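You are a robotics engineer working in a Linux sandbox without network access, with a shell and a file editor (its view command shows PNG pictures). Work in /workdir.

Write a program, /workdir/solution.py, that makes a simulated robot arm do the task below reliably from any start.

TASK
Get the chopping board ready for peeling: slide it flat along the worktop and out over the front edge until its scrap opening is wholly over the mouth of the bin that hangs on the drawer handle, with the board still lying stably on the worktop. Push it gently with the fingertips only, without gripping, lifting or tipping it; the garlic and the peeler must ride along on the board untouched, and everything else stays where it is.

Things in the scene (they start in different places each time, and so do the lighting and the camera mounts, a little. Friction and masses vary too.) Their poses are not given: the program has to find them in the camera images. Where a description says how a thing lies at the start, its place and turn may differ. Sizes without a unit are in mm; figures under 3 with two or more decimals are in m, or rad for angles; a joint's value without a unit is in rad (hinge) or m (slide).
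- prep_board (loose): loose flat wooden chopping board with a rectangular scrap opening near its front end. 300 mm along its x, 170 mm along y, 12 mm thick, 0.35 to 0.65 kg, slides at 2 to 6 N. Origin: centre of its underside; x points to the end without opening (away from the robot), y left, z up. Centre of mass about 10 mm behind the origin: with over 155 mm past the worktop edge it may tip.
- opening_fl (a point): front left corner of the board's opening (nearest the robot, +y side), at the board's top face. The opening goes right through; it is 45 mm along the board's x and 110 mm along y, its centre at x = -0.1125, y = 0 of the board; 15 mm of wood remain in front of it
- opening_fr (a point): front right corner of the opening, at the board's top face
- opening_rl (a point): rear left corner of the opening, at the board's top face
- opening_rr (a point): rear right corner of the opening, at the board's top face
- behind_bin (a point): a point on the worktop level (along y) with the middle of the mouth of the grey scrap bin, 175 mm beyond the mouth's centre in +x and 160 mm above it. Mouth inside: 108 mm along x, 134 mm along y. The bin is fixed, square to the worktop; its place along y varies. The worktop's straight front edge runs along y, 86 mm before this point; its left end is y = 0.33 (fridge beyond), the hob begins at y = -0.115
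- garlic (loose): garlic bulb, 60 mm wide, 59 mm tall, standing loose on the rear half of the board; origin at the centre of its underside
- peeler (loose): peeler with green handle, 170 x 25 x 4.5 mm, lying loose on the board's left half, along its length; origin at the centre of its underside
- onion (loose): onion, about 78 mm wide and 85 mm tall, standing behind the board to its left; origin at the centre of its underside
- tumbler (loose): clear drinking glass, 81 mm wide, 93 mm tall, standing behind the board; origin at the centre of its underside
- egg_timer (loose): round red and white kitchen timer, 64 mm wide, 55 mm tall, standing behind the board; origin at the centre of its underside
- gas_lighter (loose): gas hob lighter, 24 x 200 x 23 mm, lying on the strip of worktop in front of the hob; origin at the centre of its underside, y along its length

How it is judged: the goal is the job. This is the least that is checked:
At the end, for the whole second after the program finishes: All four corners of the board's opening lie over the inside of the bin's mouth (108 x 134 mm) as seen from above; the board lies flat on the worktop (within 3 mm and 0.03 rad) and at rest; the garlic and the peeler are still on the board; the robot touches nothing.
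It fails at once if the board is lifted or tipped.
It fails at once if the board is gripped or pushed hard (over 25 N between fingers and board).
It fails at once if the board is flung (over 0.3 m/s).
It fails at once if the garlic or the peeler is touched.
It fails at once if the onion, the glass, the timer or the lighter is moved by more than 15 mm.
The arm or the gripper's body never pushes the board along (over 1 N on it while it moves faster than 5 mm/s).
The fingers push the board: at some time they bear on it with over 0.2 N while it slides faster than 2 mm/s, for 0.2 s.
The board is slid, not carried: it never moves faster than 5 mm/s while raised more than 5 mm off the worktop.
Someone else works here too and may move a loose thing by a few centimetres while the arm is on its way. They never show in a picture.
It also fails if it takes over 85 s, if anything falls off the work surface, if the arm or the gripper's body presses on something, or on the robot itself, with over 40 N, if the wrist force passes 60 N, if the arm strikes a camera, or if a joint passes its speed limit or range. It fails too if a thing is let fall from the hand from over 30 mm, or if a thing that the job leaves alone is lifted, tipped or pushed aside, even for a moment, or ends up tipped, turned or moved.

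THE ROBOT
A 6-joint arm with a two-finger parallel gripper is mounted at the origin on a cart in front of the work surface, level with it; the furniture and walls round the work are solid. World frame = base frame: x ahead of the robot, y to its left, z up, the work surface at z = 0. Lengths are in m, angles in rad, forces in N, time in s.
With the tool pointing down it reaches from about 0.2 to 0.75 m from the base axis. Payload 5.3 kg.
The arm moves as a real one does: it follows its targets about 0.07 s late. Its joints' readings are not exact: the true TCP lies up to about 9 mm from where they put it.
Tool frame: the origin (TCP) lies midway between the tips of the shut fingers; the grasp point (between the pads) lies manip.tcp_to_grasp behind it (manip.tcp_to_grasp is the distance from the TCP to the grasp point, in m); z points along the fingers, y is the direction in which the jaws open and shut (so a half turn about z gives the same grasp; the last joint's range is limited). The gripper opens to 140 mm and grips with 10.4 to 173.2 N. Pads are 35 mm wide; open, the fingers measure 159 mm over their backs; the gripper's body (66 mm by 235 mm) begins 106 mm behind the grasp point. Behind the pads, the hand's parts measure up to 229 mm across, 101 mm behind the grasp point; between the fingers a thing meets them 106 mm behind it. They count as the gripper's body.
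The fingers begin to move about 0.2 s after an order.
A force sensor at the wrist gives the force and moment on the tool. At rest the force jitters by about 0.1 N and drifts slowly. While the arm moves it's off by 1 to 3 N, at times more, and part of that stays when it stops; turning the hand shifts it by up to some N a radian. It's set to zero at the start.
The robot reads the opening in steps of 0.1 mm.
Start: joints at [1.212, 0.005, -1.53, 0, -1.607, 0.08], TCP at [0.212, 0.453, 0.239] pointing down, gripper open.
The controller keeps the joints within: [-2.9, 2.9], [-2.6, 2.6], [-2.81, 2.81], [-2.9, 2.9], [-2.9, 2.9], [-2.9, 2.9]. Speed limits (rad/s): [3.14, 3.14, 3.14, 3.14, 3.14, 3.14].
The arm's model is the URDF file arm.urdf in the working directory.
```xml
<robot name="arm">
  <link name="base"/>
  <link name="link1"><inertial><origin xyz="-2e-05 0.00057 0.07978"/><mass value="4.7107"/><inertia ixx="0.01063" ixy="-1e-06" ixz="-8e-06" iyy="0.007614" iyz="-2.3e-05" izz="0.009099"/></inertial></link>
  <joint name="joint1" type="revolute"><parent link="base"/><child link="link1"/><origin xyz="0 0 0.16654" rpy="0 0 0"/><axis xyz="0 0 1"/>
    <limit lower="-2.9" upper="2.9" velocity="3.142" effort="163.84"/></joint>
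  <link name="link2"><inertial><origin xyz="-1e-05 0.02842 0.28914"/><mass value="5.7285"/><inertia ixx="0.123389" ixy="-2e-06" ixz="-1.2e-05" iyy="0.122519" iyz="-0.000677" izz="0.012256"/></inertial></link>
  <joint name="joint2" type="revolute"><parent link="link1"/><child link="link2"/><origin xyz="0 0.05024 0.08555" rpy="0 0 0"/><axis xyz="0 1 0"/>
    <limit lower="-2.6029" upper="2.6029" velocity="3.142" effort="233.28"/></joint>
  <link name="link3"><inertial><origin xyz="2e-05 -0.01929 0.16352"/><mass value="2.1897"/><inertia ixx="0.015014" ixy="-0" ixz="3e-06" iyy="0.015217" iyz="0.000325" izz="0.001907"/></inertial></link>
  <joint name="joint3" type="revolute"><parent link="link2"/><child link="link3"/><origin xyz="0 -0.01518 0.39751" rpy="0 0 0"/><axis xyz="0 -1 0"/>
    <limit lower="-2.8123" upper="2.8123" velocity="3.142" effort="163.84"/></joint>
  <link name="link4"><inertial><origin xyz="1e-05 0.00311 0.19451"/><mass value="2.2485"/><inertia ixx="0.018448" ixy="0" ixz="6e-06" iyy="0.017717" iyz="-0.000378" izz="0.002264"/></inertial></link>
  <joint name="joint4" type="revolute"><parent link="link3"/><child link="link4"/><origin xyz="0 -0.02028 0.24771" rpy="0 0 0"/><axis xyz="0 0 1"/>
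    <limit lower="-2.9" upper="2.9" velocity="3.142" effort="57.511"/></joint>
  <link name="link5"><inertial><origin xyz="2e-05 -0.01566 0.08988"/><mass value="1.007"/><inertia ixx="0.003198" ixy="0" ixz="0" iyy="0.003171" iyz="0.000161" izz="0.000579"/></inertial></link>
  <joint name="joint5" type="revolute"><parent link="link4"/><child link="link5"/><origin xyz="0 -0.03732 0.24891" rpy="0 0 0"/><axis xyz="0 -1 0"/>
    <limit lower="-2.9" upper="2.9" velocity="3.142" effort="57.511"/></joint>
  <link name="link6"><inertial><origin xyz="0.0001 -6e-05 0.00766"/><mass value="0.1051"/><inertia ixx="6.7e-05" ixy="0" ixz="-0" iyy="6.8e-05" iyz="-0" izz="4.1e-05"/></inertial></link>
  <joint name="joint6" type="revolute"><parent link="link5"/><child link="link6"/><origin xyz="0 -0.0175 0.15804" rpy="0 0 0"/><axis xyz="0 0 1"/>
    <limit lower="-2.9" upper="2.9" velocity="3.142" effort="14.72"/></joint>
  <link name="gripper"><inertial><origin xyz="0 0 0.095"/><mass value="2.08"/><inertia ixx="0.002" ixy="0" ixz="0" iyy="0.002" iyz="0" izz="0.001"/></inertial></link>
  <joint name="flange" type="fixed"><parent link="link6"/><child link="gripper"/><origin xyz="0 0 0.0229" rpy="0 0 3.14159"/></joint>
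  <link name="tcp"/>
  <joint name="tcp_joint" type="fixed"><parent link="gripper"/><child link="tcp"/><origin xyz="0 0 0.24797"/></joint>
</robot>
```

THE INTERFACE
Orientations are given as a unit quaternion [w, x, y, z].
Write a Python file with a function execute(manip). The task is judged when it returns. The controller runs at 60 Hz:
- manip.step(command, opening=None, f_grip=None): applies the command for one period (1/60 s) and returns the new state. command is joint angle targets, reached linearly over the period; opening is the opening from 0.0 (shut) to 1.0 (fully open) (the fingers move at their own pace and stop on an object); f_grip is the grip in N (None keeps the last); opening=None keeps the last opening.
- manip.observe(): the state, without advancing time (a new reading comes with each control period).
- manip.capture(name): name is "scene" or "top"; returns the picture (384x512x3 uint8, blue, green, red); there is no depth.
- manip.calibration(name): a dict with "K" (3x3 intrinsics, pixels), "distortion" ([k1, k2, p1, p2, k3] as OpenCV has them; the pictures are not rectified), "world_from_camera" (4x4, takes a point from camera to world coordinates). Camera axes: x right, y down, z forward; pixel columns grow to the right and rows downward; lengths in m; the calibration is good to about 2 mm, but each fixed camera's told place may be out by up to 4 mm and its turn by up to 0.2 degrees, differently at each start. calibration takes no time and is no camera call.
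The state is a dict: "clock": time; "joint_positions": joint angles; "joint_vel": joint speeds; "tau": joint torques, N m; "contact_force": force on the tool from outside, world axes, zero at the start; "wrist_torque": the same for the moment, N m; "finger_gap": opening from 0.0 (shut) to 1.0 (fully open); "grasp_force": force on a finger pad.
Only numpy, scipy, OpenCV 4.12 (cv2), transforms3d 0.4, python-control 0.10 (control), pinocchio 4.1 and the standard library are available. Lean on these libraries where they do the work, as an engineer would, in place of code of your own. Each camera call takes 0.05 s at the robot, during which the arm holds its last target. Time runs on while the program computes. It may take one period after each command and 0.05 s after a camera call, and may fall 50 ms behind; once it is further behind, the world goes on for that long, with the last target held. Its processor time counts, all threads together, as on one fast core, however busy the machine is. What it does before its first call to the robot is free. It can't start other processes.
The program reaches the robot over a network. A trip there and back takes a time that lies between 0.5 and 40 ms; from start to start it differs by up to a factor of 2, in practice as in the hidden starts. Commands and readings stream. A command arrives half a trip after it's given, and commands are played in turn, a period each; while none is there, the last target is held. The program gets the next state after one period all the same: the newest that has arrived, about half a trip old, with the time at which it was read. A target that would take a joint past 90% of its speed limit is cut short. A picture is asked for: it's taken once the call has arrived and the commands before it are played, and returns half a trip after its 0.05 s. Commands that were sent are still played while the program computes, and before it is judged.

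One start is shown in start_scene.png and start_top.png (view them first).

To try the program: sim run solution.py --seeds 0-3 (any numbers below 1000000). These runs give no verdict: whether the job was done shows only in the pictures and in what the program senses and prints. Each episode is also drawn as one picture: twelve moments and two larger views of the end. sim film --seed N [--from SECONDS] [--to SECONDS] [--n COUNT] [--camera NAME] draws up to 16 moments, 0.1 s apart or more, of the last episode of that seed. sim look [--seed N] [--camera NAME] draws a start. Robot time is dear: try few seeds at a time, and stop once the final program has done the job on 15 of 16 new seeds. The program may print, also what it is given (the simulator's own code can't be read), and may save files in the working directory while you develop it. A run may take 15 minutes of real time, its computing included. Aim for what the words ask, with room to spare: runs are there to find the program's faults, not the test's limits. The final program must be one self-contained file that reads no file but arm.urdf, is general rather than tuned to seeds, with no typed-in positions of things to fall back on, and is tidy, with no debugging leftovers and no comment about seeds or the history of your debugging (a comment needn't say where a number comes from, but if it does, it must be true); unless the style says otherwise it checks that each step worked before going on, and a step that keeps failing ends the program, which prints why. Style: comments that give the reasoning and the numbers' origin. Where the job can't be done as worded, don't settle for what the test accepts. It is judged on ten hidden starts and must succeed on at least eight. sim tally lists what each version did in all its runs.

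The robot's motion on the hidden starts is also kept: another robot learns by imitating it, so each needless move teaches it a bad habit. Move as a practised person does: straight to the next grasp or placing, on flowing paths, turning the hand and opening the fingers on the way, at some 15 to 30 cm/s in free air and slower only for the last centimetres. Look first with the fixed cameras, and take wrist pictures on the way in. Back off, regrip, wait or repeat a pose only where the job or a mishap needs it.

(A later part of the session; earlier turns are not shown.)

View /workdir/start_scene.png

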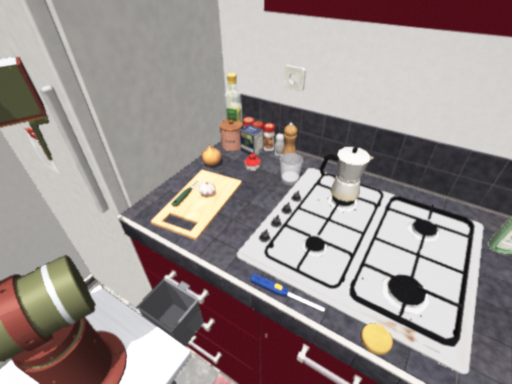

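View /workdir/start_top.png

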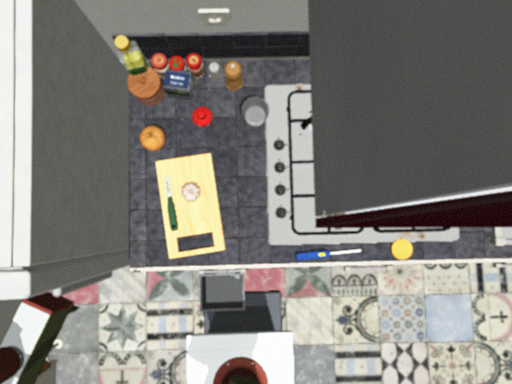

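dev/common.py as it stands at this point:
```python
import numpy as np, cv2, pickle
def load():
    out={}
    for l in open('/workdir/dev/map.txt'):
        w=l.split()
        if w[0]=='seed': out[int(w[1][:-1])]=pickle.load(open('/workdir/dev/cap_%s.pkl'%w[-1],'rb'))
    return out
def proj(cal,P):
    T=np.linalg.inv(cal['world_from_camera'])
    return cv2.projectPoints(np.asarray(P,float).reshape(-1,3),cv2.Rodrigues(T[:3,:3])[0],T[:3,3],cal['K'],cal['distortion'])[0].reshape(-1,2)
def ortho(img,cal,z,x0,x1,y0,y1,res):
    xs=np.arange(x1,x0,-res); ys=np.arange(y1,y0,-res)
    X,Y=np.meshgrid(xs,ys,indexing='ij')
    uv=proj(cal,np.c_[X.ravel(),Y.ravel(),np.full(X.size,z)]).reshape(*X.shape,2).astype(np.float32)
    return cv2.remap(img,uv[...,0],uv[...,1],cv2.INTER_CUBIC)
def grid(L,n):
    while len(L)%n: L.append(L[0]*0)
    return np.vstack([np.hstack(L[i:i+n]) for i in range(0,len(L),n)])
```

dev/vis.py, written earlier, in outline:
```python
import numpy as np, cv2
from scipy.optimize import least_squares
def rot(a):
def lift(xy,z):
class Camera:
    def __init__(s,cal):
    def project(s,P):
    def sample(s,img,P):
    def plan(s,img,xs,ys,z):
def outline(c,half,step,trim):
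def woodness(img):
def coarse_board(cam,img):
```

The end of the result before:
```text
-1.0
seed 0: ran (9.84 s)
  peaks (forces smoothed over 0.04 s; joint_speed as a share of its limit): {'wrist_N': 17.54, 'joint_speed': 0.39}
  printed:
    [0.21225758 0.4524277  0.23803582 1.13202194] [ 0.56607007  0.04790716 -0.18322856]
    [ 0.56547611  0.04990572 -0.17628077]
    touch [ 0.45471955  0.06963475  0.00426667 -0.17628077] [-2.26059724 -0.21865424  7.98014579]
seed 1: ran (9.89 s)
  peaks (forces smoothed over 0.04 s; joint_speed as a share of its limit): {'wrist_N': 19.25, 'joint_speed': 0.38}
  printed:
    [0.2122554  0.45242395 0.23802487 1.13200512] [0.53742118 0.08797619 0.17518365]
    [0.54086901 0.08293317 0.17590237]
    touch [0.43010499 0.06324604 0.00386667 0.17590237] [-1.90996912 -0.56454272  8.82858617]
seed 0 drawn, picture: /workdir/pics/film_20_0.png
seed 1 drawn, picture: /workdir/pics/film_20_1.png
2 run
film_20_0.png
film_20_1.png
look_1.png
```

```bash
cd /workdir/dev; cat > v1.py <<'E'
from common import *
from vis import *
import glob
np.set_printoptions(precision=4,suppress=True,linewidth=200)
L=[]
for f in sorted(glob.glob('ex_*.pkl')):
    D=pickle.load(open(f,'rb'))
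    for n in ('hover','touch'):
        for c in ('scene','top'):
            cam=Camera(D[c+'_cal']); u,v=cam.project(D[n]['pose'][:3]+[0,0,0.07]).astype(int)
            L.append(cv2.resize(D[n][c][v-60:v+60,u-60:u+60],None,fx=4,fy=4,interpolation=cv2.INTER_CUBIC))
    l=D['log']; i=l[:,3].argmin(); print(l[i-16:i+20][:,[0,3,7,9,10,11,12,13,14,15]]); print(l[:230:10][:,[0,3,7,9,10,11,12,13,14,15]])
cv2.imwrite('m.png',grid(L,4))
E
python v1.py
```

View /workdir/dev/m.png

View /workdir/pics/film_20_0.png

```text
[[ 6.8667  0.0064  0.0068  2.48   -2.611   0.0776 -0.0984 -0.0997 -0.0336  0.5717]
 [ 6.8833  0.0063  0.0067  2.559  -2.6045  0.1232 -0.1228 -0.11   -0.0342  0.5717]
 [ 6.9     0.0061  0.0066  2.3318 -2.7628  0.4227 -0.1126 -0.11   -0.0285  0.5717]
 [ 6.9167  0.006   0.0065  2.2908 -2.663   0.1925 -0.1191 -0.1085 -0.0391  0.5717]
 [ 6.9333  0.0059  0.0063  2.5445 -2.5937  0.2425 -0.1137 -0.108  -0.0224  0.5717]
 [ 6.95    0.0057  0.0062  2.4073 -2.625   0.2675 -0.1094 -0.0877 -0.0412  0.5717]
 [ 6.9667  0.0056  0.0061  2.3481 -2.7724  0.0991 -0.1171 -0.1038 -0.0332  0.5717]
 [ 6.9833  0.0055  0.0059  2.4476 -2.6343  0.1872 -0.1178 -0.1001 -0.0353  0.5717]
 [ 7.      0.0053  0.0058  2.4439 -2.5171  0.1011 -0.1    -0.1044 -0.0232  0.5717]
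 [ 7.0167  0.0052  0.0057  2.4137 -2.7401  0.0108 -0.1259 -0.0945 -0.0364  0.5717]
 [ 7.0333  0.0051  0.0055  2.6442 -3.0454 -0.0201 -0.1256 -0.1146 -0.0358  0.5717]
 [ 7.05    0.0049  0.0054  2.5195 -2.9486  0.1354 -0.123  -0.0954 -0.0387  0.5717]
 [ 7.0667  0.0048  0.0053  2.4045 -2.7856  0.0641 -0.1294 -0.0946 -0.0196  0.5717]
 [ 7.0833  0.0047  0.0051  2.6294 -2.742  -0.0247 -0.1072 -0.1113 -0.0241  0.5717]
 [ 7.1     0.0045  0.005   2.489  -2.5384  0.1582 -0.1184 -0.1041 -0.0328  0.5717]
 [ 7.1167  0.0044  0.0049  2.4223 -2.6202  0.1396 -0.1216 -0.1029 -0.0401  0.5717]
 [ 7.1333  0.0043  0.0047  1.3843 -2.7983  4.1996  0.051   0.0173 -0.0098  0.5717]
 [ 7.15    0.0043  0.0047  0.3865 -3.0038  7.1197  0.092   0.3382  0.061   0.5717]
 [ 7.1667  0.0043  0.0047  0.3422 -2.9485  8.0162  0.1409  0.3368  0.0601  0.5717]
 [ 7.1833  0.0043  0.0047  0.1818 -2.8964  7.9538  0.1383  0.3602  0.0537  0.5717]
 [ 7.2     0.0043  0.0047  0.3321 -2.8695  7.891   0.131   0.3342  0.0586  0.5717]
 [ 7.2167  0.0043  0.0047  0.2343 -2.9917  7.9264  0.1237  0.3491  0.0562  0.5717]
 [ 7.2333  0.0043  0.0047  0.3612 -2.9329  7.9803  0.1376  0.3482  0.0602  0.5717]
 [ 7.25    0.0043  0.0047  0.2554 -2.9809  7.8598  0.1347  0.3467  0.064   0.5717]
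 [ 7.2667  0.0043  0.0047  0.1302 -2.9325  7.8639  0.1403  0.3383  0.0554  0.5717]
 [ 7.2833  0.0043  0.0047  0.4053 -2.8577  8.0294  0.1405  0.336   0.0584  0.5717]
 [ 7.3     0.0043  0.0047  0.3495 -2.9023  7.9559  0.1284  0.3575  0.0512  0.5717]
 [ 7.3167  0.0043  0.0047  0.2876 -2.997   7.892   0.1522  0.3289  0.0635  0.5717]
 [ 7.3333  0.0043  0.0047  0.2561 -2.8719  7.8645  0.1334  0.3351  0.0441  0.5717]
 [ 7.35    0.0043  0.0047  0.4075 -2.7567  8.0913  0.148   0.3384  0.063   0.5717]
 [ 7.3667  0.0043  0.0047  0.2632 -2.8537  7.8827  0.143   0.3435  0.056   0.5717]
 [ 7.3833  0.0043  0.0047  0.4123 -3.1003  7.9826  0.152   0.3437  0.0665  0.5717]
 [ 7.4     0.0043  0.0047  0.3346 -3.0103  7.9883  0.1384  0.3382  0.0562  0.5717]
 [ 7.4167  0.0043  0.0047  0.2101 -2.9212  7.8209  0.1411  0.3496  0.0529  0.5717]
 [ 7.4333  0.0043  0.0047  0.3511 -2.9656  7.9938  0.1373  0.3476  0.0414  0.5717]
 [ 7.55    0.0043  0.0047  0.2792 -2.9503  8.0763  0.1342  0.3487  0.0665  0.5717]]
[[ 0.125   0.238   0.238   0.0504 -0.0534  0.0098  0.0006 -0.0001 -0.0042  1.    ]
 [ 0.2917  0.2379  0.238   0.6234  0.7125  0.9053  0.1111 -0.0557  0.009   1.    ]
 [ 0.4583  0.2369  0.2365 -0.1254  0.9285 -0.004   0.0929  0.009   0.0036  0.7685]
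 [ 0.625   0.2346  0.235  -2.2171  3.8405  0.5672  0.3636  0.1463  0.2159  0.5793]
 [ 0.7917  0.2309  0.2318 -0.0402  1.4468 -0.5929  0.1229 -0.      0.0039  0.5717]
 [ 0.9583  0.2254  0.2271 -0.325  -0.1191 -0.2179  0.0836  0.0244 -0.0036  0.5717]
 [ 1.125   0.2179  0.2208  1.0428  1.1455  0.1637  0.103   0.0001 -0.0235  0.5717]
 [ 1.2917  0.208   0.2122 -0.0086 -1.9673  0.1796 -0.0959  0.04   -0.0139  0.5717]
 [ 1.4583  0.1947  0.2004  0.7429 -3.7287 -0.489  -0.2718  0.0872 -0.0181  0.5717]
 [ 1.625   0.1771  0.1864  2.6763 -2.2119  2.2269 -0.1798 -0.1134 -0.0362  0.5717]
 [ 1.7917  0.1548  0.1626  1.7875 -3.3904 -0.4157 -0.2382 -0.1376 -0.0374  0.5717]
 [ 1.9583  0.1286  0.1378  4.0228 -4.3474  0.0273 -0.2191 -0.1977 -0.0341  0.5717]
 [ 2.125   0.101   0.1105  2.8535 -3.1261 -0.0144 -0.1727 -0.2065 -0.0331  0.5717]
 [ 2.2917  0.0756  0.0848  3.1187 -2.6802 -0.6745 -0.1412 -0.1467 -0.0342  0.5717]
 [ 2.4583  0.0561  0.0658  3.2554 -2.7114 -0.4258 -0.1197 -0.1722 -0.0297  0.5717]
 [ 2.625   0.0446  0.0495  2.8871 -3.1423 -0.8283 -0.1333 -0.1178 -0.031   0.5717]
 [ 2.7917  0.0404  0.0417  2.6736 -2.6964 -0.8125 -0.1343 -0.1032 -0.0317  0.5717]
 [ 2.9583  0.04    0.0401  2.7033 -2.8127 -0.0755 -0.1395 -0.1078 -0.0395  0.5717]
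 [ 3.125   0.04    0.0401  2.8262 -2.9588 -0.2093 -0.1415 -0.1166 -0.034   0.5717]
 [ 3.3917  0.0398  0.0401  2.675  -2.9764  0.0408 -0.1282 -0.1023 -0.0304  0.5717]
 [ 3.5583  0.0366  0.0382  2.5932 -3.0932  0.1569 -0.1247 -0.0983 -0.0284  0.5717]
 [ 3.725   0.0306  0.0326  2.1989 -2.9293 -0.1129 -0.1249 -0.1116 -0.0286  0.5717]
 [ 3.8917  0.0265  0.0273  2.6627 -2.8693 -0.5852 -0.1433 -0.0999 -0.0381  0.5717]]
[[ 6.9167  0.006   0.0065 -2.067   0.0288 -0.0305 -0.0215 -0.0076 -0.0191  0.5717]
 [ 6.9333  0.0059  0.0063 -2.0046  0.005   0.0614 -0.0399 -0.0125  0.0004  0.5717]
 [ 6.95    0.0057  0.0062 -1.9291  0.0443  0.1603 -0.0222 -0.0067 -0.0036  0.5717]
 [ 6.9667  0.0056  0.0061 -1.8077 -0.0362  0.378  -0.0116 -0.0218 -0.0128  0.5717]
 [ 6.9833  0.0055  0.0059 -1.7667 -0.1448  0.0614 -0.0231 -0.0134 -0.0015  0.5717]
 [ 7.      0.0053  0.0058 -1.7211 -0.117   0.1471 -0.0217 -0.0167 -0.0086  0.5717]
 [ 7.0167  0.0052  0.0057 -1.6167 -0.1762  0.2558 -0.0287 -0.0374 -0.0212  0.5717]
 [ 7.0333  0.0051  0.0055 -1.5568 -0.152   0.112  -0.0349 -0.0169 -0.0073  0.5717]
 [ 7.05    0.0049  0.0054 -1.5206 -0.2851 -0.0448 -0.0239 -0.0052 -0.003   0.5717]
 [ 7.0667  0.0048  0.0053 -1.6139 -0.3089  0.08   -0.0291 -0.0129 -0.0045  0.5717]
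 [ 7.0833  0.0047  0.0051 -1.7705 -0.2678  0.3568 -0.0192 -0.016  -0.0043  0.5717]
 [ 7.1     0.0045  0.005  -1.85   -0.259   0.1269 -0.0295 -0.0116 -0.0139  0.5717]
 [ 7.1167  0.0044  0.0049 -2.0743 -0.0216  0.2967 -0.0247 -0.0156 -0.0127  0.5717]
 [ 7.1333  0.0043  0.0047 -1.9512 -0.1088  0.3584 -0.0239 -0.0144  0.0011  0.5717]
 [ 7.15    0.0041  0.0046 -1.8885 -0.0818  0.2451 -0.0196 -0.0205 -0.0123  0.5717]
 [ 7.1667  0.004   0.0045 -2.058  -0.2308  0.9176  0.0276 -0.0072 -0.0101  0.5717]
 [ 7.1833  0.0039  0.0044 -3.4456 -0.6538  5.9524  0.1843  0.3584  0.0616  0.5717]
 [ 7.2     0.0039  0.0044 -3.9125 -0.7377  8.0029  0.2226  0.5052  0.077   0.5717]
 [ 7.2167  0.0039  0.0044 -3.842  -0.4698  8.8544  0.2704  0.5007  0.0951  0.5717]
 [ 7.2333  0.0039  0.0044 -3.842  -0.7442  8.9195  0.2671  0.5155  0.0919  0.5717]
 [ 7.25    0.0039  0.0044 -3.9985 -0.6921  8.9187  0.2657  0.5194  0.0817  0.5717]
 [ 7.2667  0.0039  0.0044 -3.812  -0.7055  8.9363  0.2639  0.5058  0.0769  0.5717]
 [ 7.2833  0.0039  0.0044 -3.7596 -0.666   8.8954  0.274   0.515   0.0842  0.5717]
 [ 7.3     0.0039  0.0044 -3.9385 -0.696   8.7739  0.2675  0.513   0.0698  0.5717]
 [ 7.3167  0.0039  0.0044 -3.8439 -0.7394  9.0451  0.2862  0.5046  0.0923  0.5717]
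 [ 7.3333  0.0039  0.0044 -3.8819 -0.6327  8.8233  0.2683  0.5189  0.0792  0.5717]
 [ 7.35    0.0039  0.0044 -3.941  -0.8123  8.8423  0.2781  0.5197  0.0965  0.5717]
 [ 7.3667  0.0039  0.0044 -3.9557 -0.6747  8.9554  0.2712  0.499   0.0859  0.5717]
 [ 7.3833  0.0039  0.0044 -3.8811 -0.6151  8.9324  0.2778  0.5133  0.0834  0.5717]
 [ 7.4     0.0039  0.0044 -3.7743 -0.6752  8.8622  0.2655  0.5133  0.0857  0.5717]
 [ 7.4167  0.0039  0.0044 -4.0115 -0.7469  8.8045  0.2758  0.5091  0.0817  0.5717]
 [ 7.4333  0.0039  0.0044 -3.7513 -0.6137  9.0358  0.2647  0.5068  0.0809  0.5717]
 [ 7.45    0.0039  0.0044 -3.7847 -0.7259  8.8436  0.2669  0.5074  0.0702  0.5717]
 [ 7.4667  0.0039  0.0044 -3.8427 -0.7435  9.0311  0.2798  0.5077  0.0936  0.5717]
 [ 7.4833  0.0039  0.0044 -3.9229 -0.6227  8.9023  0.2633  0.51    0.0839  0.5717]
 [ 7.6083  0.0039  0.0044 -3.9195 -0.6169  8.937   0.2717  0.5158  0.0716  0.5717]]
[[ 0.125   0.238   0.238   0.0383  0.1791 -0.0627 -0.0028  0.0009  0.0031  1.    ]
 [ 0.2917  0.2378  0.238   0.5662  0.9171  1.0413  0.1132 -0.058   0.0022  1.    ]
 [ 0.4583  0.2369  0.2364 -0.3188  1.0856 -0.0147  0.1087  0.0083  0.0127  0.7685]
 [ 0.625   0.2346  0.235  -8.3818 10.3187  0.4187  1.0984  0.9014 -0.0104  0.5793]
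 [ 0.7917  0.2309  0.2317 -0.7178  1.1732  0.1001  0.1011  0.0142  0.008   0.5717]
 [ 0.9583  0.2254  0.2271 -0.4018  0.577  -0.5444  0.0806  0.0599 -0.0055  0.5717]
 [ 1.125   0.2179  0.2208 -2.1453  0.7563 -0.1337  0.0817  0.0639  0.0028  0.5717]
 [ 1.2917  0.208   0.2121 -2.455  -0.5235  1.4668 -0.0432  0.0883 -0.0215  0.5717]
 [ 1.4583  0.1947  0.2004 -2.5474 -0.7856 -0.5675 -0.2209  0.1654 -0.0067  0.5717]
 [ 1.625   0.1771  0.1866 -2.7229 -0.5306 -0.091  -0.1644  0.0196 -0.0171  0.5717]
 [ 1.7917  0.1548  0.1633 -3.2538 -0.7623 -0.0081 -0.1979  0.016   0.0011  0.5717]
 [ 1.9583  0.1286  0.1376 -1.2352 -0.9148  0.0907 -0.1127 -0.0875 -0.004   0.5717]
 [ 2.125   0.101   0.1102 -1.526   0.1281  0.03   -0.0754 -0.1033 -0.0208  0.5717]
 [ 2.2917  0.0756  0.0869 -0.0364  0.1475  1.0394 -0.0219 -0.1476 -0.0093  0.5717]
 [ 2.4583  0.0561  0.0657 -1.62   -0.2946 -0.4815 -0.043  -0.0502 -0.0108  0.5717]
 [ 2.625   0.0446  0.0494 -1.7458  0.1221 -0.3238 -0.0353 -0.0168 -0.0127  0.5717]
 [ 2.7917  0.0404  0.0416 -2.0188 -0.0838 -0.2466 -0.029  -0.0066 -0.0092  0.5717]
 [ 2.9583  0.04    0.0401 -2.41    0.0289  0.0201  0.0177  0.0009 -0.0023  0.5717]
 [ 3.125   0.04    0.0401 -2.0477 -0.1031  0.1992 -0.0184 -0.0144 -0.0053  0.5717]
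 [ 3.3917  0.0398  0.04   -2.0495 -0.0619  0.197  -0.0203 -0.0183 -0.0084  0.5717]
 [ 3.5583  0.0366  0.0382 -1.9965  0.0293  0.1089 -0.0088  0.0055 -0.0017  0.5717]
 [ 3.725   0.0306  0.0326 -1.5567  0.1459 -0.4074 -0.032  -0.0252 -0.0101  0.5717]
 [ 3.8917  0.0265  0.0273 -1.9845 -0.3437 -0.2095 -0.0384 -0.0215 -0.0029  0.5717]]
```

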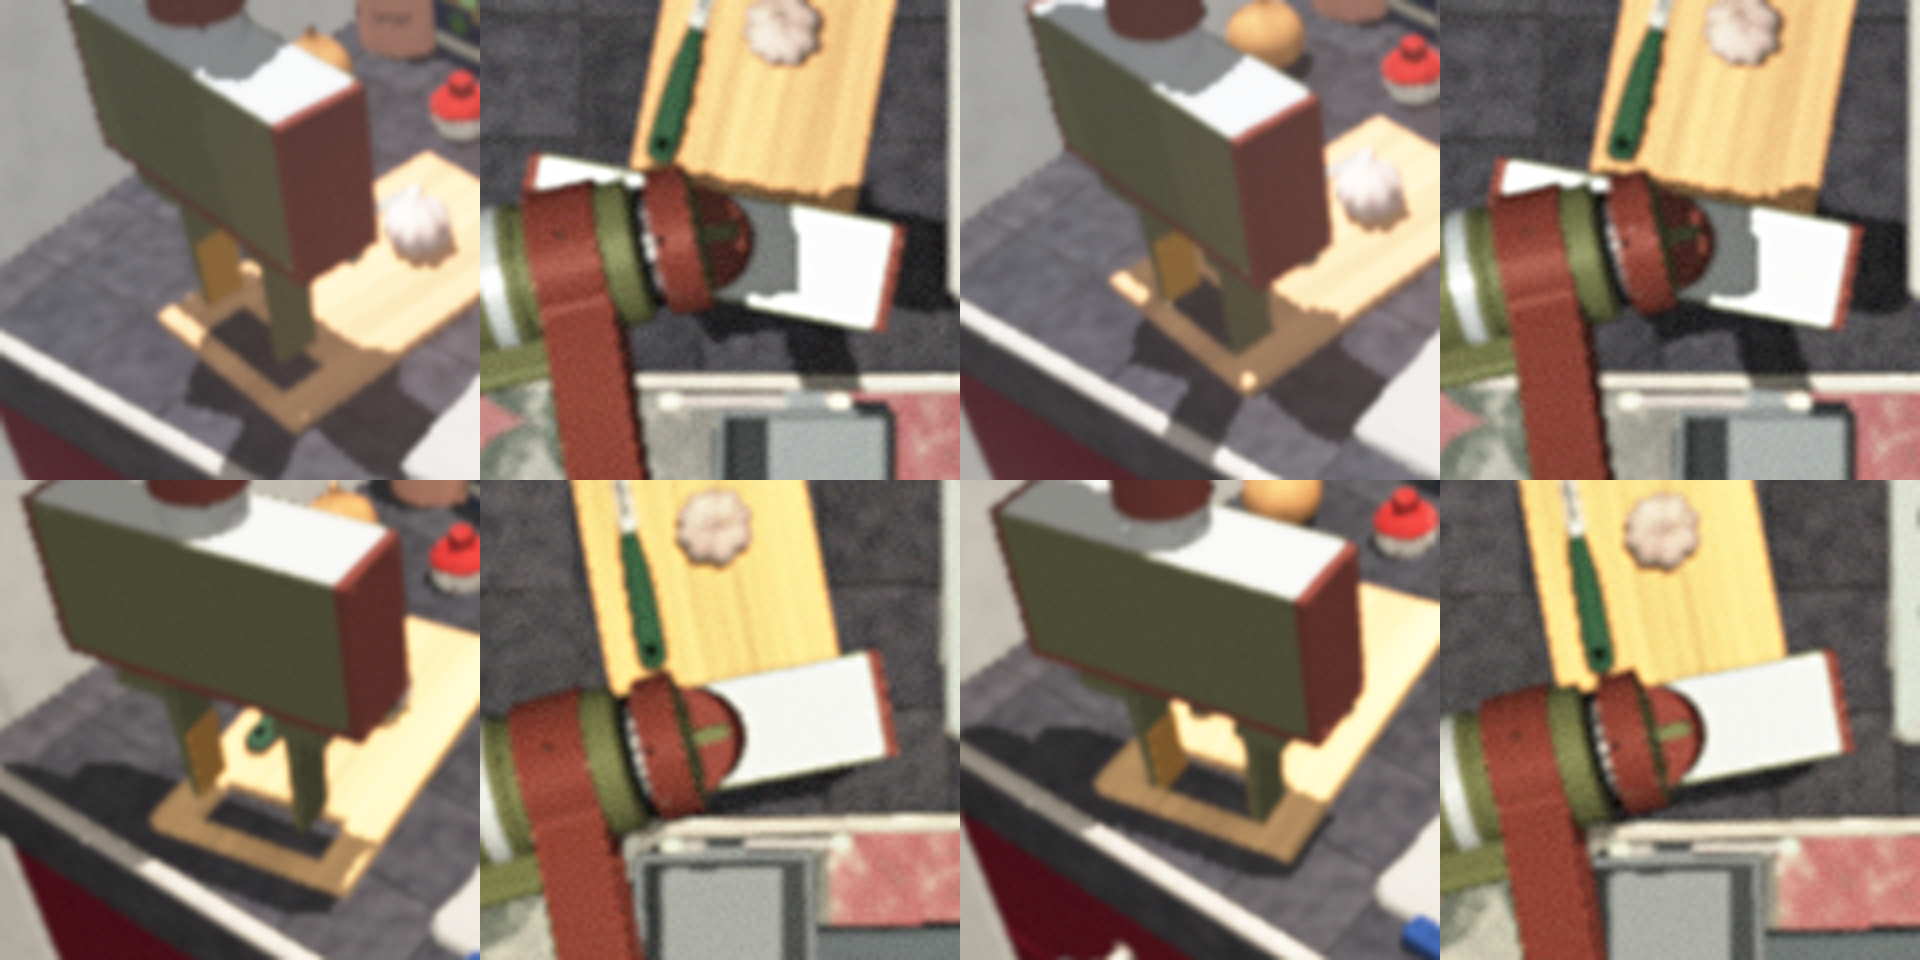

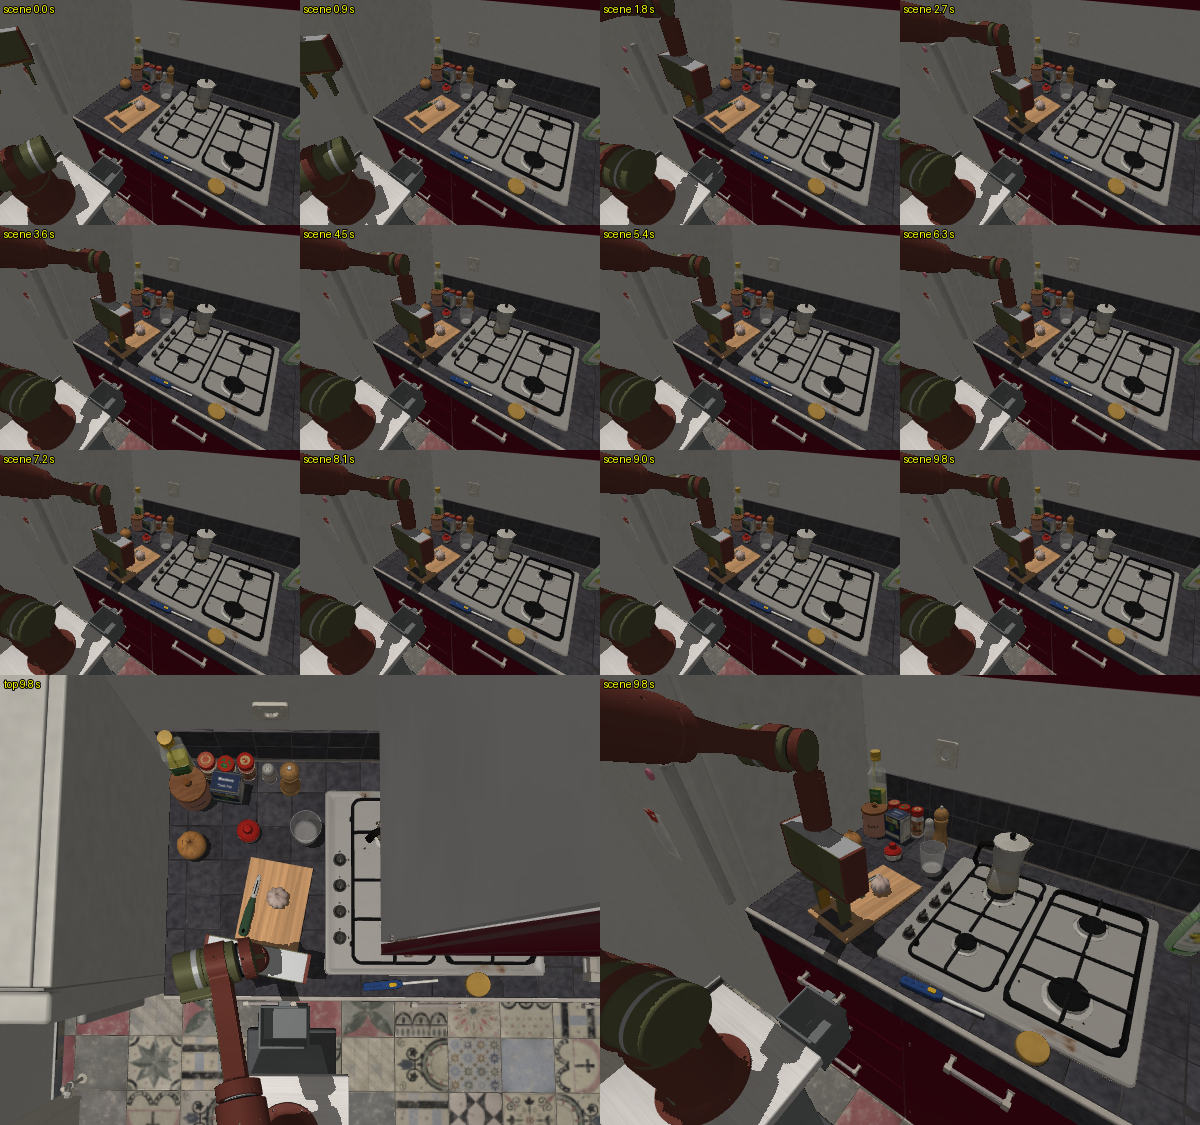

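```bash
cd /workdir/dev; python - <<'E'
from common import *
from vis import *
import glob
np.set_printoptions(precision=4,suppress=True,linewidth=200)
L=[]
for f in sorted(glob.glob('ex_*.pkl')):
    D=pickle.load(open(f,'rb')); print(D['log'][:44][:,[0,1,2,4,5,6,8,9,10,11,12,13,14,15]])
    for c in ('scene','top'):
        cam=Camera(D[c+'_cal']); p=D['hover']['pose']; u,v=cam.project(p[:3]+[0,0,0.13]).astype(int)
        im=cv2.resize(D['hover'][c][v-60:v+60,u-60:u+60],None,fx=7,fy=7,interpolation=cv2.INTER_CUBIC)
        for z in (0.1175,0.22):
          for sx in (-1,1):
            for sy in (-1,1):
                q=cam.project(np.r_[p[:2]+rot(p[3])@[sx*.033,sy*.1175],p[2]+z]); cv2.circle(im,tuple(((q-[u-60,v-60]+.5)*7).astype(int)),3,(255,255,0),-1)
        for sx in (-1,1):
            for sy in (-1,1):
                q=cam.project(np.r_[p[:2]+rot(p[3])@[sx*.0175,sy*.0495],p[2]]); cv2.circle(im,tuple(((q-[u-60,v-60]+.5)*7).astype(int)),3,(255,0,255),-1)
        L.append(im)
cv2.imwrite('m.png',grid(L,2))
E
```

View /workdir/dev/m.png

```text
[[  0.125    0.2123   0.4524   1.132    0.2123   0.4524   1.132    0.0504  -0.0534   0.0098   0.0006  -0.0001  -0.0042   1.    ]
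 [  0.1417   0.2123   0.4524   1.132    0.2122   0.4524   1.132    0.1169   0.073   -0.0098  -0.006    0.0048   0.0076   1.    ]
 [  0.1583   0.2123   0.4524   1.1318   0.2123   0.4524   1.132   -0.0887   0.0708  -0.147   -0.0037   0.0062  -0.0021   1.    ]
 [  0.175    0.2122   0.4523   1.1316   0.2122   0.4524   1.132    0.0231   0.0566  -0.0278  -0.0049   0.0094  -0.0002   1.    ]
 [  0.1917   0.2122   0.4523   1.1312   0.2122   0.4524   1.132    0.0433   0.0326  -0.0221   0.0025  -0.004   -0.0096   1.    ]
 [  0.2083   0.2122   0.4522   1.1306   0.2123   0.4524   1.132   -0.0161   0.0106  -0.0108   0.0011  -0.0058  -0.001    1.    ]
 [  0.225    0.2122   0.452    1.1298   0.2123   0.4524   1.132    0.134    0.0258  -0.1361  -0.0085  -0.0026  -0.0076   1.    ]
 [  0.2417   0.2122   0.4518   1.1287   0.2122   0.4524   1.132   -0.006   -0.017   -0.0389   0.0043  -0.0071   0.001    1.    ]
 [  0.2583   0.2121   0.4516   1.1273   0.2123   0.4524   1.132   -0.0356   0.1047  -0.0364  -0.0085   0.0117  -0.0036   1.    ]
 [  0.275    0.2121   0.4513   1.1256   0.2122   0.4524   1.1317   0.0274  -0.0695  -0.0436  -0.0172  -0.0019   0.0273   1.    ]
 [  0.2917   0.2121   0.4509   1.1236   0.2122   0.4524   1.1306   0.6234   0.7125   0.9053   0.1111  -0.0557   0.009    1.    ]
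 [  0.3083   0.212    0.4504   1.1212   0.2122   0.4522   1.1292   0.2674   0.9576   0.0873   0.1078  -0.0385   0.0087   1.    ]
 [  0.325    0.2119   0.4499   1.1184   0.2121   0.452    1.1275   0.1665   0.7086   0.2328   0.0725  -0.0326   0.0185   0.9915]
 [  0.3417   0.2119   0.4493   1.1151   0.2119   0.4516   1.1256  -0.0365   0.8626   0.0657   0.0619  -0.0256   0.0063   0.9754]
 [  0.3583   0.2118   0.4486   1.1115   0.2118   0.4512   1.1234   0.0076   1.026    0.0899   0.0758  -0.0232   0.0056   0.9534]
 [  0.375    0.2117   0.4479   1.1073   0.2116   0.4507   1.1209  -0.1517   1.1206   0.4418   0.0685  -0.0362   0.0048   0.9279]
 [  0.3917   0.2116   0.447    1.1027   0.2114   0.45     1.1181  -0.2111   0.7177   0.1913   0.0823  -0.0414   0.0099   0.8991]
 [  0.4083   0.2115   0.446    1.0976   0.2111   0.4494   1.1148  -0.1284   0.6195   0.079    0.0824  -0.0138  -0.0019   0.8677]
 [  0.425    0.2114   0.445    1.092    0.2108   0.4486   1.1111  -1.0747   1.1706   0.121    0.1393   0.0831   0.0043   0.8355]
 [  0.4417   0.2112   0.4438   1.0858   0.2106   0.4477   1.1067   0.0031   0.7383   0.1085   0.0954   0.0038   0.0063   0.8024]
 [  0.4583   0.2111   0.4425   1.0791   0.2104   0.4466   1.1019  -0.1254   0.9285  -0.004    0.0929   0.009    0.0036   0.7685]
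 [  0.475    0.211    0.4411   1.0719   0.2102   0.4455   1.0965   0.3498   0.847   -0.5483   0.1024  -0.0077  -0.008    0.7337]
 [  0.4917   0.2108   0.4396   1.0641   0.21     0.4442   1.0906   0.1823   1.1484  -0.0432   0.0783  -0.0017   0.0059   0.6989]
 [  0.5083   0.2107   0.438    1.0557   0.2098   0.4429   1.0843  -0.2008   1.2508  -0.1959   0.1028  -0.0029  -0.0025   0.6641]
 [  0.525    0.2105   0.4363   1.0468   0.2096   0.4414   1.0773   0.0462   1.0478  -0.9017   0.103   -0.0006   0.0074   0.6361]
 [  0.5417   0.2103   0.4344   1.0373   0.2094   0.4399   1.0699  -0.203    1.0322  -0.8054   0.1058   0.0063   0.0064   0.6175]
 [  0.5583   0.2102   0.4324   1.0272   0.2092   0.4382   1.0619  -0.471    1.1846  -0.4295   0.0521   0.0175  -0.0013   0.6039]
 [  0.575    0.21     0.4302   1.0166   0.209    0.4365   1.0533  -0.5377   1.4651  -0.8791   0.0854  -0.005    0.0104   0.5937]
 [  0.5917   0.2099   0.428    1.0053   0.2086   0.4352   1.0458 -18.1224  18.747   -1.3429   2.3162   2.2051   1.4678   0.5878]
 [  0.6083   0.2097   0.4256   0.9935   0.2079   0.4342   1.0399 -25.3925  21.2603   2.3835   2.3149   2.6343   1.4274   0.5827]
 [  0.625    0.2096   0.423    0.9811   0.2076   0.4326   1.0301  -2.2171   3.8405   0.5672   0.3636   0.1463   0.2159   0.5793]
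 [  0.6417   0.2094   0.4203   0.9682   0.2076   0.4303   1.0165   0.8167   1.5244   1.092    0.0558  -0.0998  -0.0224   0.5768]
 [  0.6583   0.2093   0.4175   0.9547   0.2074   0.4277   1.003   -0.2313   1.4974   0.2387   0.1151   0.0103  -0.0131   0.5751]
 [  0.675    0.2092   0.4146   0.9407   0.2073   0.4251   0.9905  -0.7268   1.2405   0.3032   0.0936  -0.0132  -0.0022   0.5742]
 [  0.6917   0.2091   0.4114   0.9261   0.2072   0.4223   0.9781  -0.3973   1.5109  -0.1072   0.1272  -0.0045  -0.0041   0.5734]
 [  0.7083   0.209    0.4082   0.9111   0.2071   0.4194   0.9652  -0.6213   0.7031   0.338    0.108   -0.0082   0.0073   0.5725]
 [  0.725    0.209    0.4048   0.8955   0.207    0.4164   0.9515  -0.3026   0.2585  -0.1398   0.1203  -0.0014   0.0047   0.5725]
 [  0.7417   0.209    0.4012   0.8794   0.2069   0.4133   0.9371  -0.9228   0.6107  -0.0871   0.1044  -0.0057   0.0007   0.5725]
 [  0.7583   0.209    0.3975   0.8628   0.2069   0.41     0.9222  -1.1181   0.101    0.7683   0.1029  -0.0031   0.0116   0.5717]
 [  0.775    0.209    0.3937   0.8458   0.2068   0.4066   0.9069  -0.6956   1.2485   0.6799   0.1111   0.0055  -0.0101   0.5717]
 [  0.7917   0.2091   0.3897   0.8283   0.2068   0.4031   0.8911  -0.0402   1.4468  -0.5929   0.1229  -0.       0.0039   0.5717]
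 [  0.8083   0.2092   0.3855   0.8105   0.2068   0.3994   0.8749  -0.4989   0.651   -0.1323   0.1181  -0.0026   0.0103   0.5717]
 [  0.825    0.2094   0.3813   0.7922   0.2069   0.3956   0.8581  -0.3245   0.5994   0.1991   0.1019  -0.0022   0.0012   0.5717]
 [  0.8417   0.2096   0.3768   0.7735   0.207    0.3918   0.841    0.3351   0.323    0.0252   0.1114   0.0036  -0.0016   0.5717]]
[[  0.125    0.2123   0.4524   1.132    0.2123   0.4524   1.132    0.0383   0.1791  -0.0627  -0.0028   0.0009   0.0031   1.    ]
 [  0.1417   0.2123   0.4524   1.1319   0.2123   0.4524   1.132    0.0151  -0.0451  -0.0918  -0.0087   0.0039  -0.0006   1.    ]
 [  0.1583   0.2123   0.4524   1.1318   0.2123   0.4524   1.132    0.0067   0.1061  -0.084   -0.0226   0.0084   0.0123   1.    ]
 [  0.175    0.2122   0.4523   1.1316   0.2123   0.4524   1.132    0.017   -0.0562  -0.1177  -0.0131   0.0144   0.0025   1.    ]
 [  0.1917   0.2122   0.4523   1.1312   0.2122   0.4524   1.132    0.0246  -0.0189  -0.1187  -0.0088  -0.0022   0.0044   1.    ]
 [  0.2083   0.2122   0.4522   1.1306   0.2122   0.4524   1.132   -0.07    -0.0038  -0.0918  -0.0003   0.0011  -0.0029   1.    ]
 [  0.225    0.2122   0.452    1.1297   0.2123   0.4524   1.132   -0.0362  -0.0787  -0.1329  -0.0109   0.0022  -0.0015   1.    ]
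 [  0.2417   0.2122   0.4518   1.1287   0.2123   0.4524   1.132    0.0143   0.0541   0.0189  -0.0031   0.0074   0.0023   1.    ]
 [  0.2583   0.2121   0.4516   1.1273   0.2123   0.4524   1.132   -0.0828   0.0652  -0.1197  -0.0091  -0.0033   0.0012   1.    ]
 [  0.275    0.2121   0.4512   1.1256   0.2123   0.4524   1.1316   0.0214  -0.0593  -0.2243   0.0055  -0.0005   0.015    1.    ]
 [  0.2917   0.2121   0.4509   1.1236   0.2122   0.4524   1.1306   0.5662   0.9171   1.0413   0.1132  -0.058    0.0022   1.    ]
 [  0.3083   0.212    0.4504   1.1212   0.2122   0.4522   1.1291   0.4289   1.1778   0.123    0.1088  -0.0359   0.0064   1.    ]
 [  0.325    0.2119   0.4499   1.1184   0.2121   0.452    1.1275   0.3529   0.9313   0.2281   0.0851  -0.0303   0.0116   0.9915]
 [  0.3417   0.2119   0.4493   1.1152   0.212    0.4516   1.1256   0.3399   0.6653   0.2191   0.0777  -0.0298  -0.0063   0.9754]
 [  0.3583   0.2118   0.4486   1.1115   0.2118   0.4512   1.1235   0.3301   0.8252  -0.2147   0.0864  -0.0278   0.0066   0.9534]
 [  0.375    0.2117   0.4479   1.1074   0.2116   0.4506   1.121   -0.0923   0.6808  -0.5192   0.0717  -0.0141   0.0016   0.9279]
 [  0.3917   0.2116   0.447    1.1029   0.2114   0.45     1.1181   0.1164   0.7447   0.0558   0.0781  -0.0215   0.0036   0.8991]
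 [  0.4083   0.2115   0.446    1.0978   0.2111   0.4493   1.1149   0.2392   0.9339   0.2676   0.0811  -0.0236   0.0061   0.8677]
 [  0.425    0.2114   0.445    1.0923   0.2108   0.4486   1.1112  -0.7187   1.5197   0.1936   0.1407   0.0697  -0.0073   0.8355]
 [  0.4417   0.2112   0.4438   1.0862   0.2106   0.4476   1.1069  -0.1385   0.9011  -0.2601   0.1043  -0.0074   0.0088   0.8024]
 [  0.4583   0.2111   0.4425   1.0797   0.2104   0.4466   1.1021  -0.3188   1.0856  -0.0147   0.1087   0.0083   0.0127   0.7685]
 [  0.475    0.211    0.4411   1.0726   0.2102   0.4455   1.0968   0.1915   1.5532   0.2303   0.1044  -0.0032  -0.0085   0.7337]
 [  0.4917   0.2108   0.4396   1.065    0.21     0.4442   1.091   -0.0993   1.1198   0.4127   0.0826  -0.0106  -0.0055   0.6989]
 [  0.5083   0.2106   0.438    1.0568   0.2098   0.4429   1.0847  -0.107    1.6071   0.7037   0.1144  -0.0119   0.002    0.6641]
 [  0.525    0.2105   0.4363   1.0482   0.2096   0.4414   1.078   -0.1705   1.7056   0.4934   0.0914  -0.0004   0.0082   0.6361]
 [  0.5417   0.2103   0.4344   1.039    0.2094   0.4399   1.0708   0.1185   1.6485   0.5156   0.1053   0.0099   0.0118   0.6175]
 [  0.5583   0.2102   0.4324   1.0293   0.2092   0.4382   1.063   -0.096    0.2393   0.9265  -0.0587   0.0664  -0.0004   0.6039]
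 [  0.575    0.21     0.4302   1.0191   0.209    0.4366   1.0547   0.377    1.4884   0.9354   0.0812   0.0163   0.0043   0.5937]
 [  0.5917   0.2099   0.428    1.0084   0.2086   0.4352   1.0473 -16.2532  17.3317  -0.4698   2.134    2.0388   1.5685   0.5878]
 [  0.6083   0.2097   0.4256   0.9972   0.208    0.4343   1.0418 -23.7506  24.3215   0.2924   2.7702   2.7043   1.274    0.5827]
 [  0.625    0.2096   0.423    0.9855   0.2075   0.4329   1.0335  -8.3818  10.3187   0.4187   1.0984   0.9014  -0.0104   0.5793]
 [  0.6417   0.2094   0.4203   0.9734   0.2074   0.4305   1.0204   1.0907   0.5224   0.33     0.0432  -0.1612   0.0163   0.5768]
 [  0.6583   0.2093   0.4175   0.9608   0.2073   0.428    1.007   -0.2516   1.2807  -0.2864   0.1195   0.0529  -0.0072   0.5751]
 [  0.675    0.2092   0.4145   0.9478   0.2072   0.4253   0.9947  -0.5812   1.0967  -0.498    0.0818  -0.0022  -0.0049   0.5742]
 [  0.6917   0.2091   0.4114   0.9343   0.2071   0.4225   0.983   -0.2496   1.3205  -0.8143   0.1148  -0.004    0.0183   0.5734]
 [  0.7083   0.209    0.4082   0.9205   0.207    0.4196   0.971   -0.3132   1.103   -1.0529   0.1145   0.005    0.0198   0.5725]
 [  0.725    0.2089   0.4048   0.9063   0.2069   0.4166   0.9583  -0.5363   0.9863  -1.4047   0.1151   0.0085   0.0021   0.5725]
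 [  0.7417   0.2089   0.4012   0.8917   0.2068   0.4135   0.9451  -0.4953   1.6512  -0.856    0.1115   0.01     0.023    0.5725]
 [  0.7583   0.2089   0.3975   0.8768   0.2068   0.4102   0.9313  -0.4131   1.6121  -1.145    0.0975   0.0107   0.0088   0.5717]
 [  0.775    0.2089   0.3937   0.8616   0.2067   0.4068   0.9173  -0.4559   1.5644  -1.1854   0.1182   0.0136   0.0145   0.5717]
 [  0.7917   0.209    0.3897   0.8462   0.2067   0.4033   0.903   -0.7178   1.1732   0.1001   0.1011   0.0142   0.008    0.5717]
 [  0.8083   0.2091   0.3855   0.8304   0.2067   0.3996   0.8883  -0.6015   0.8583   0.3747   0.1125   0.0273   0.0114   0.5717]
 [  0.825    0.2093   0.3813   0.8145   0.2068   0.3958   0.8733  -0.9588   0.9832  -0.2644   0.1147   0.0304   0.0065   0.5717]
 [  0.8417   0.2095   0.3768   0.7984   0.2069   0.392    0.858   -1.1129   0.9993   0.4306   0.1202   0.0233   0.0179   0.5717]]
```

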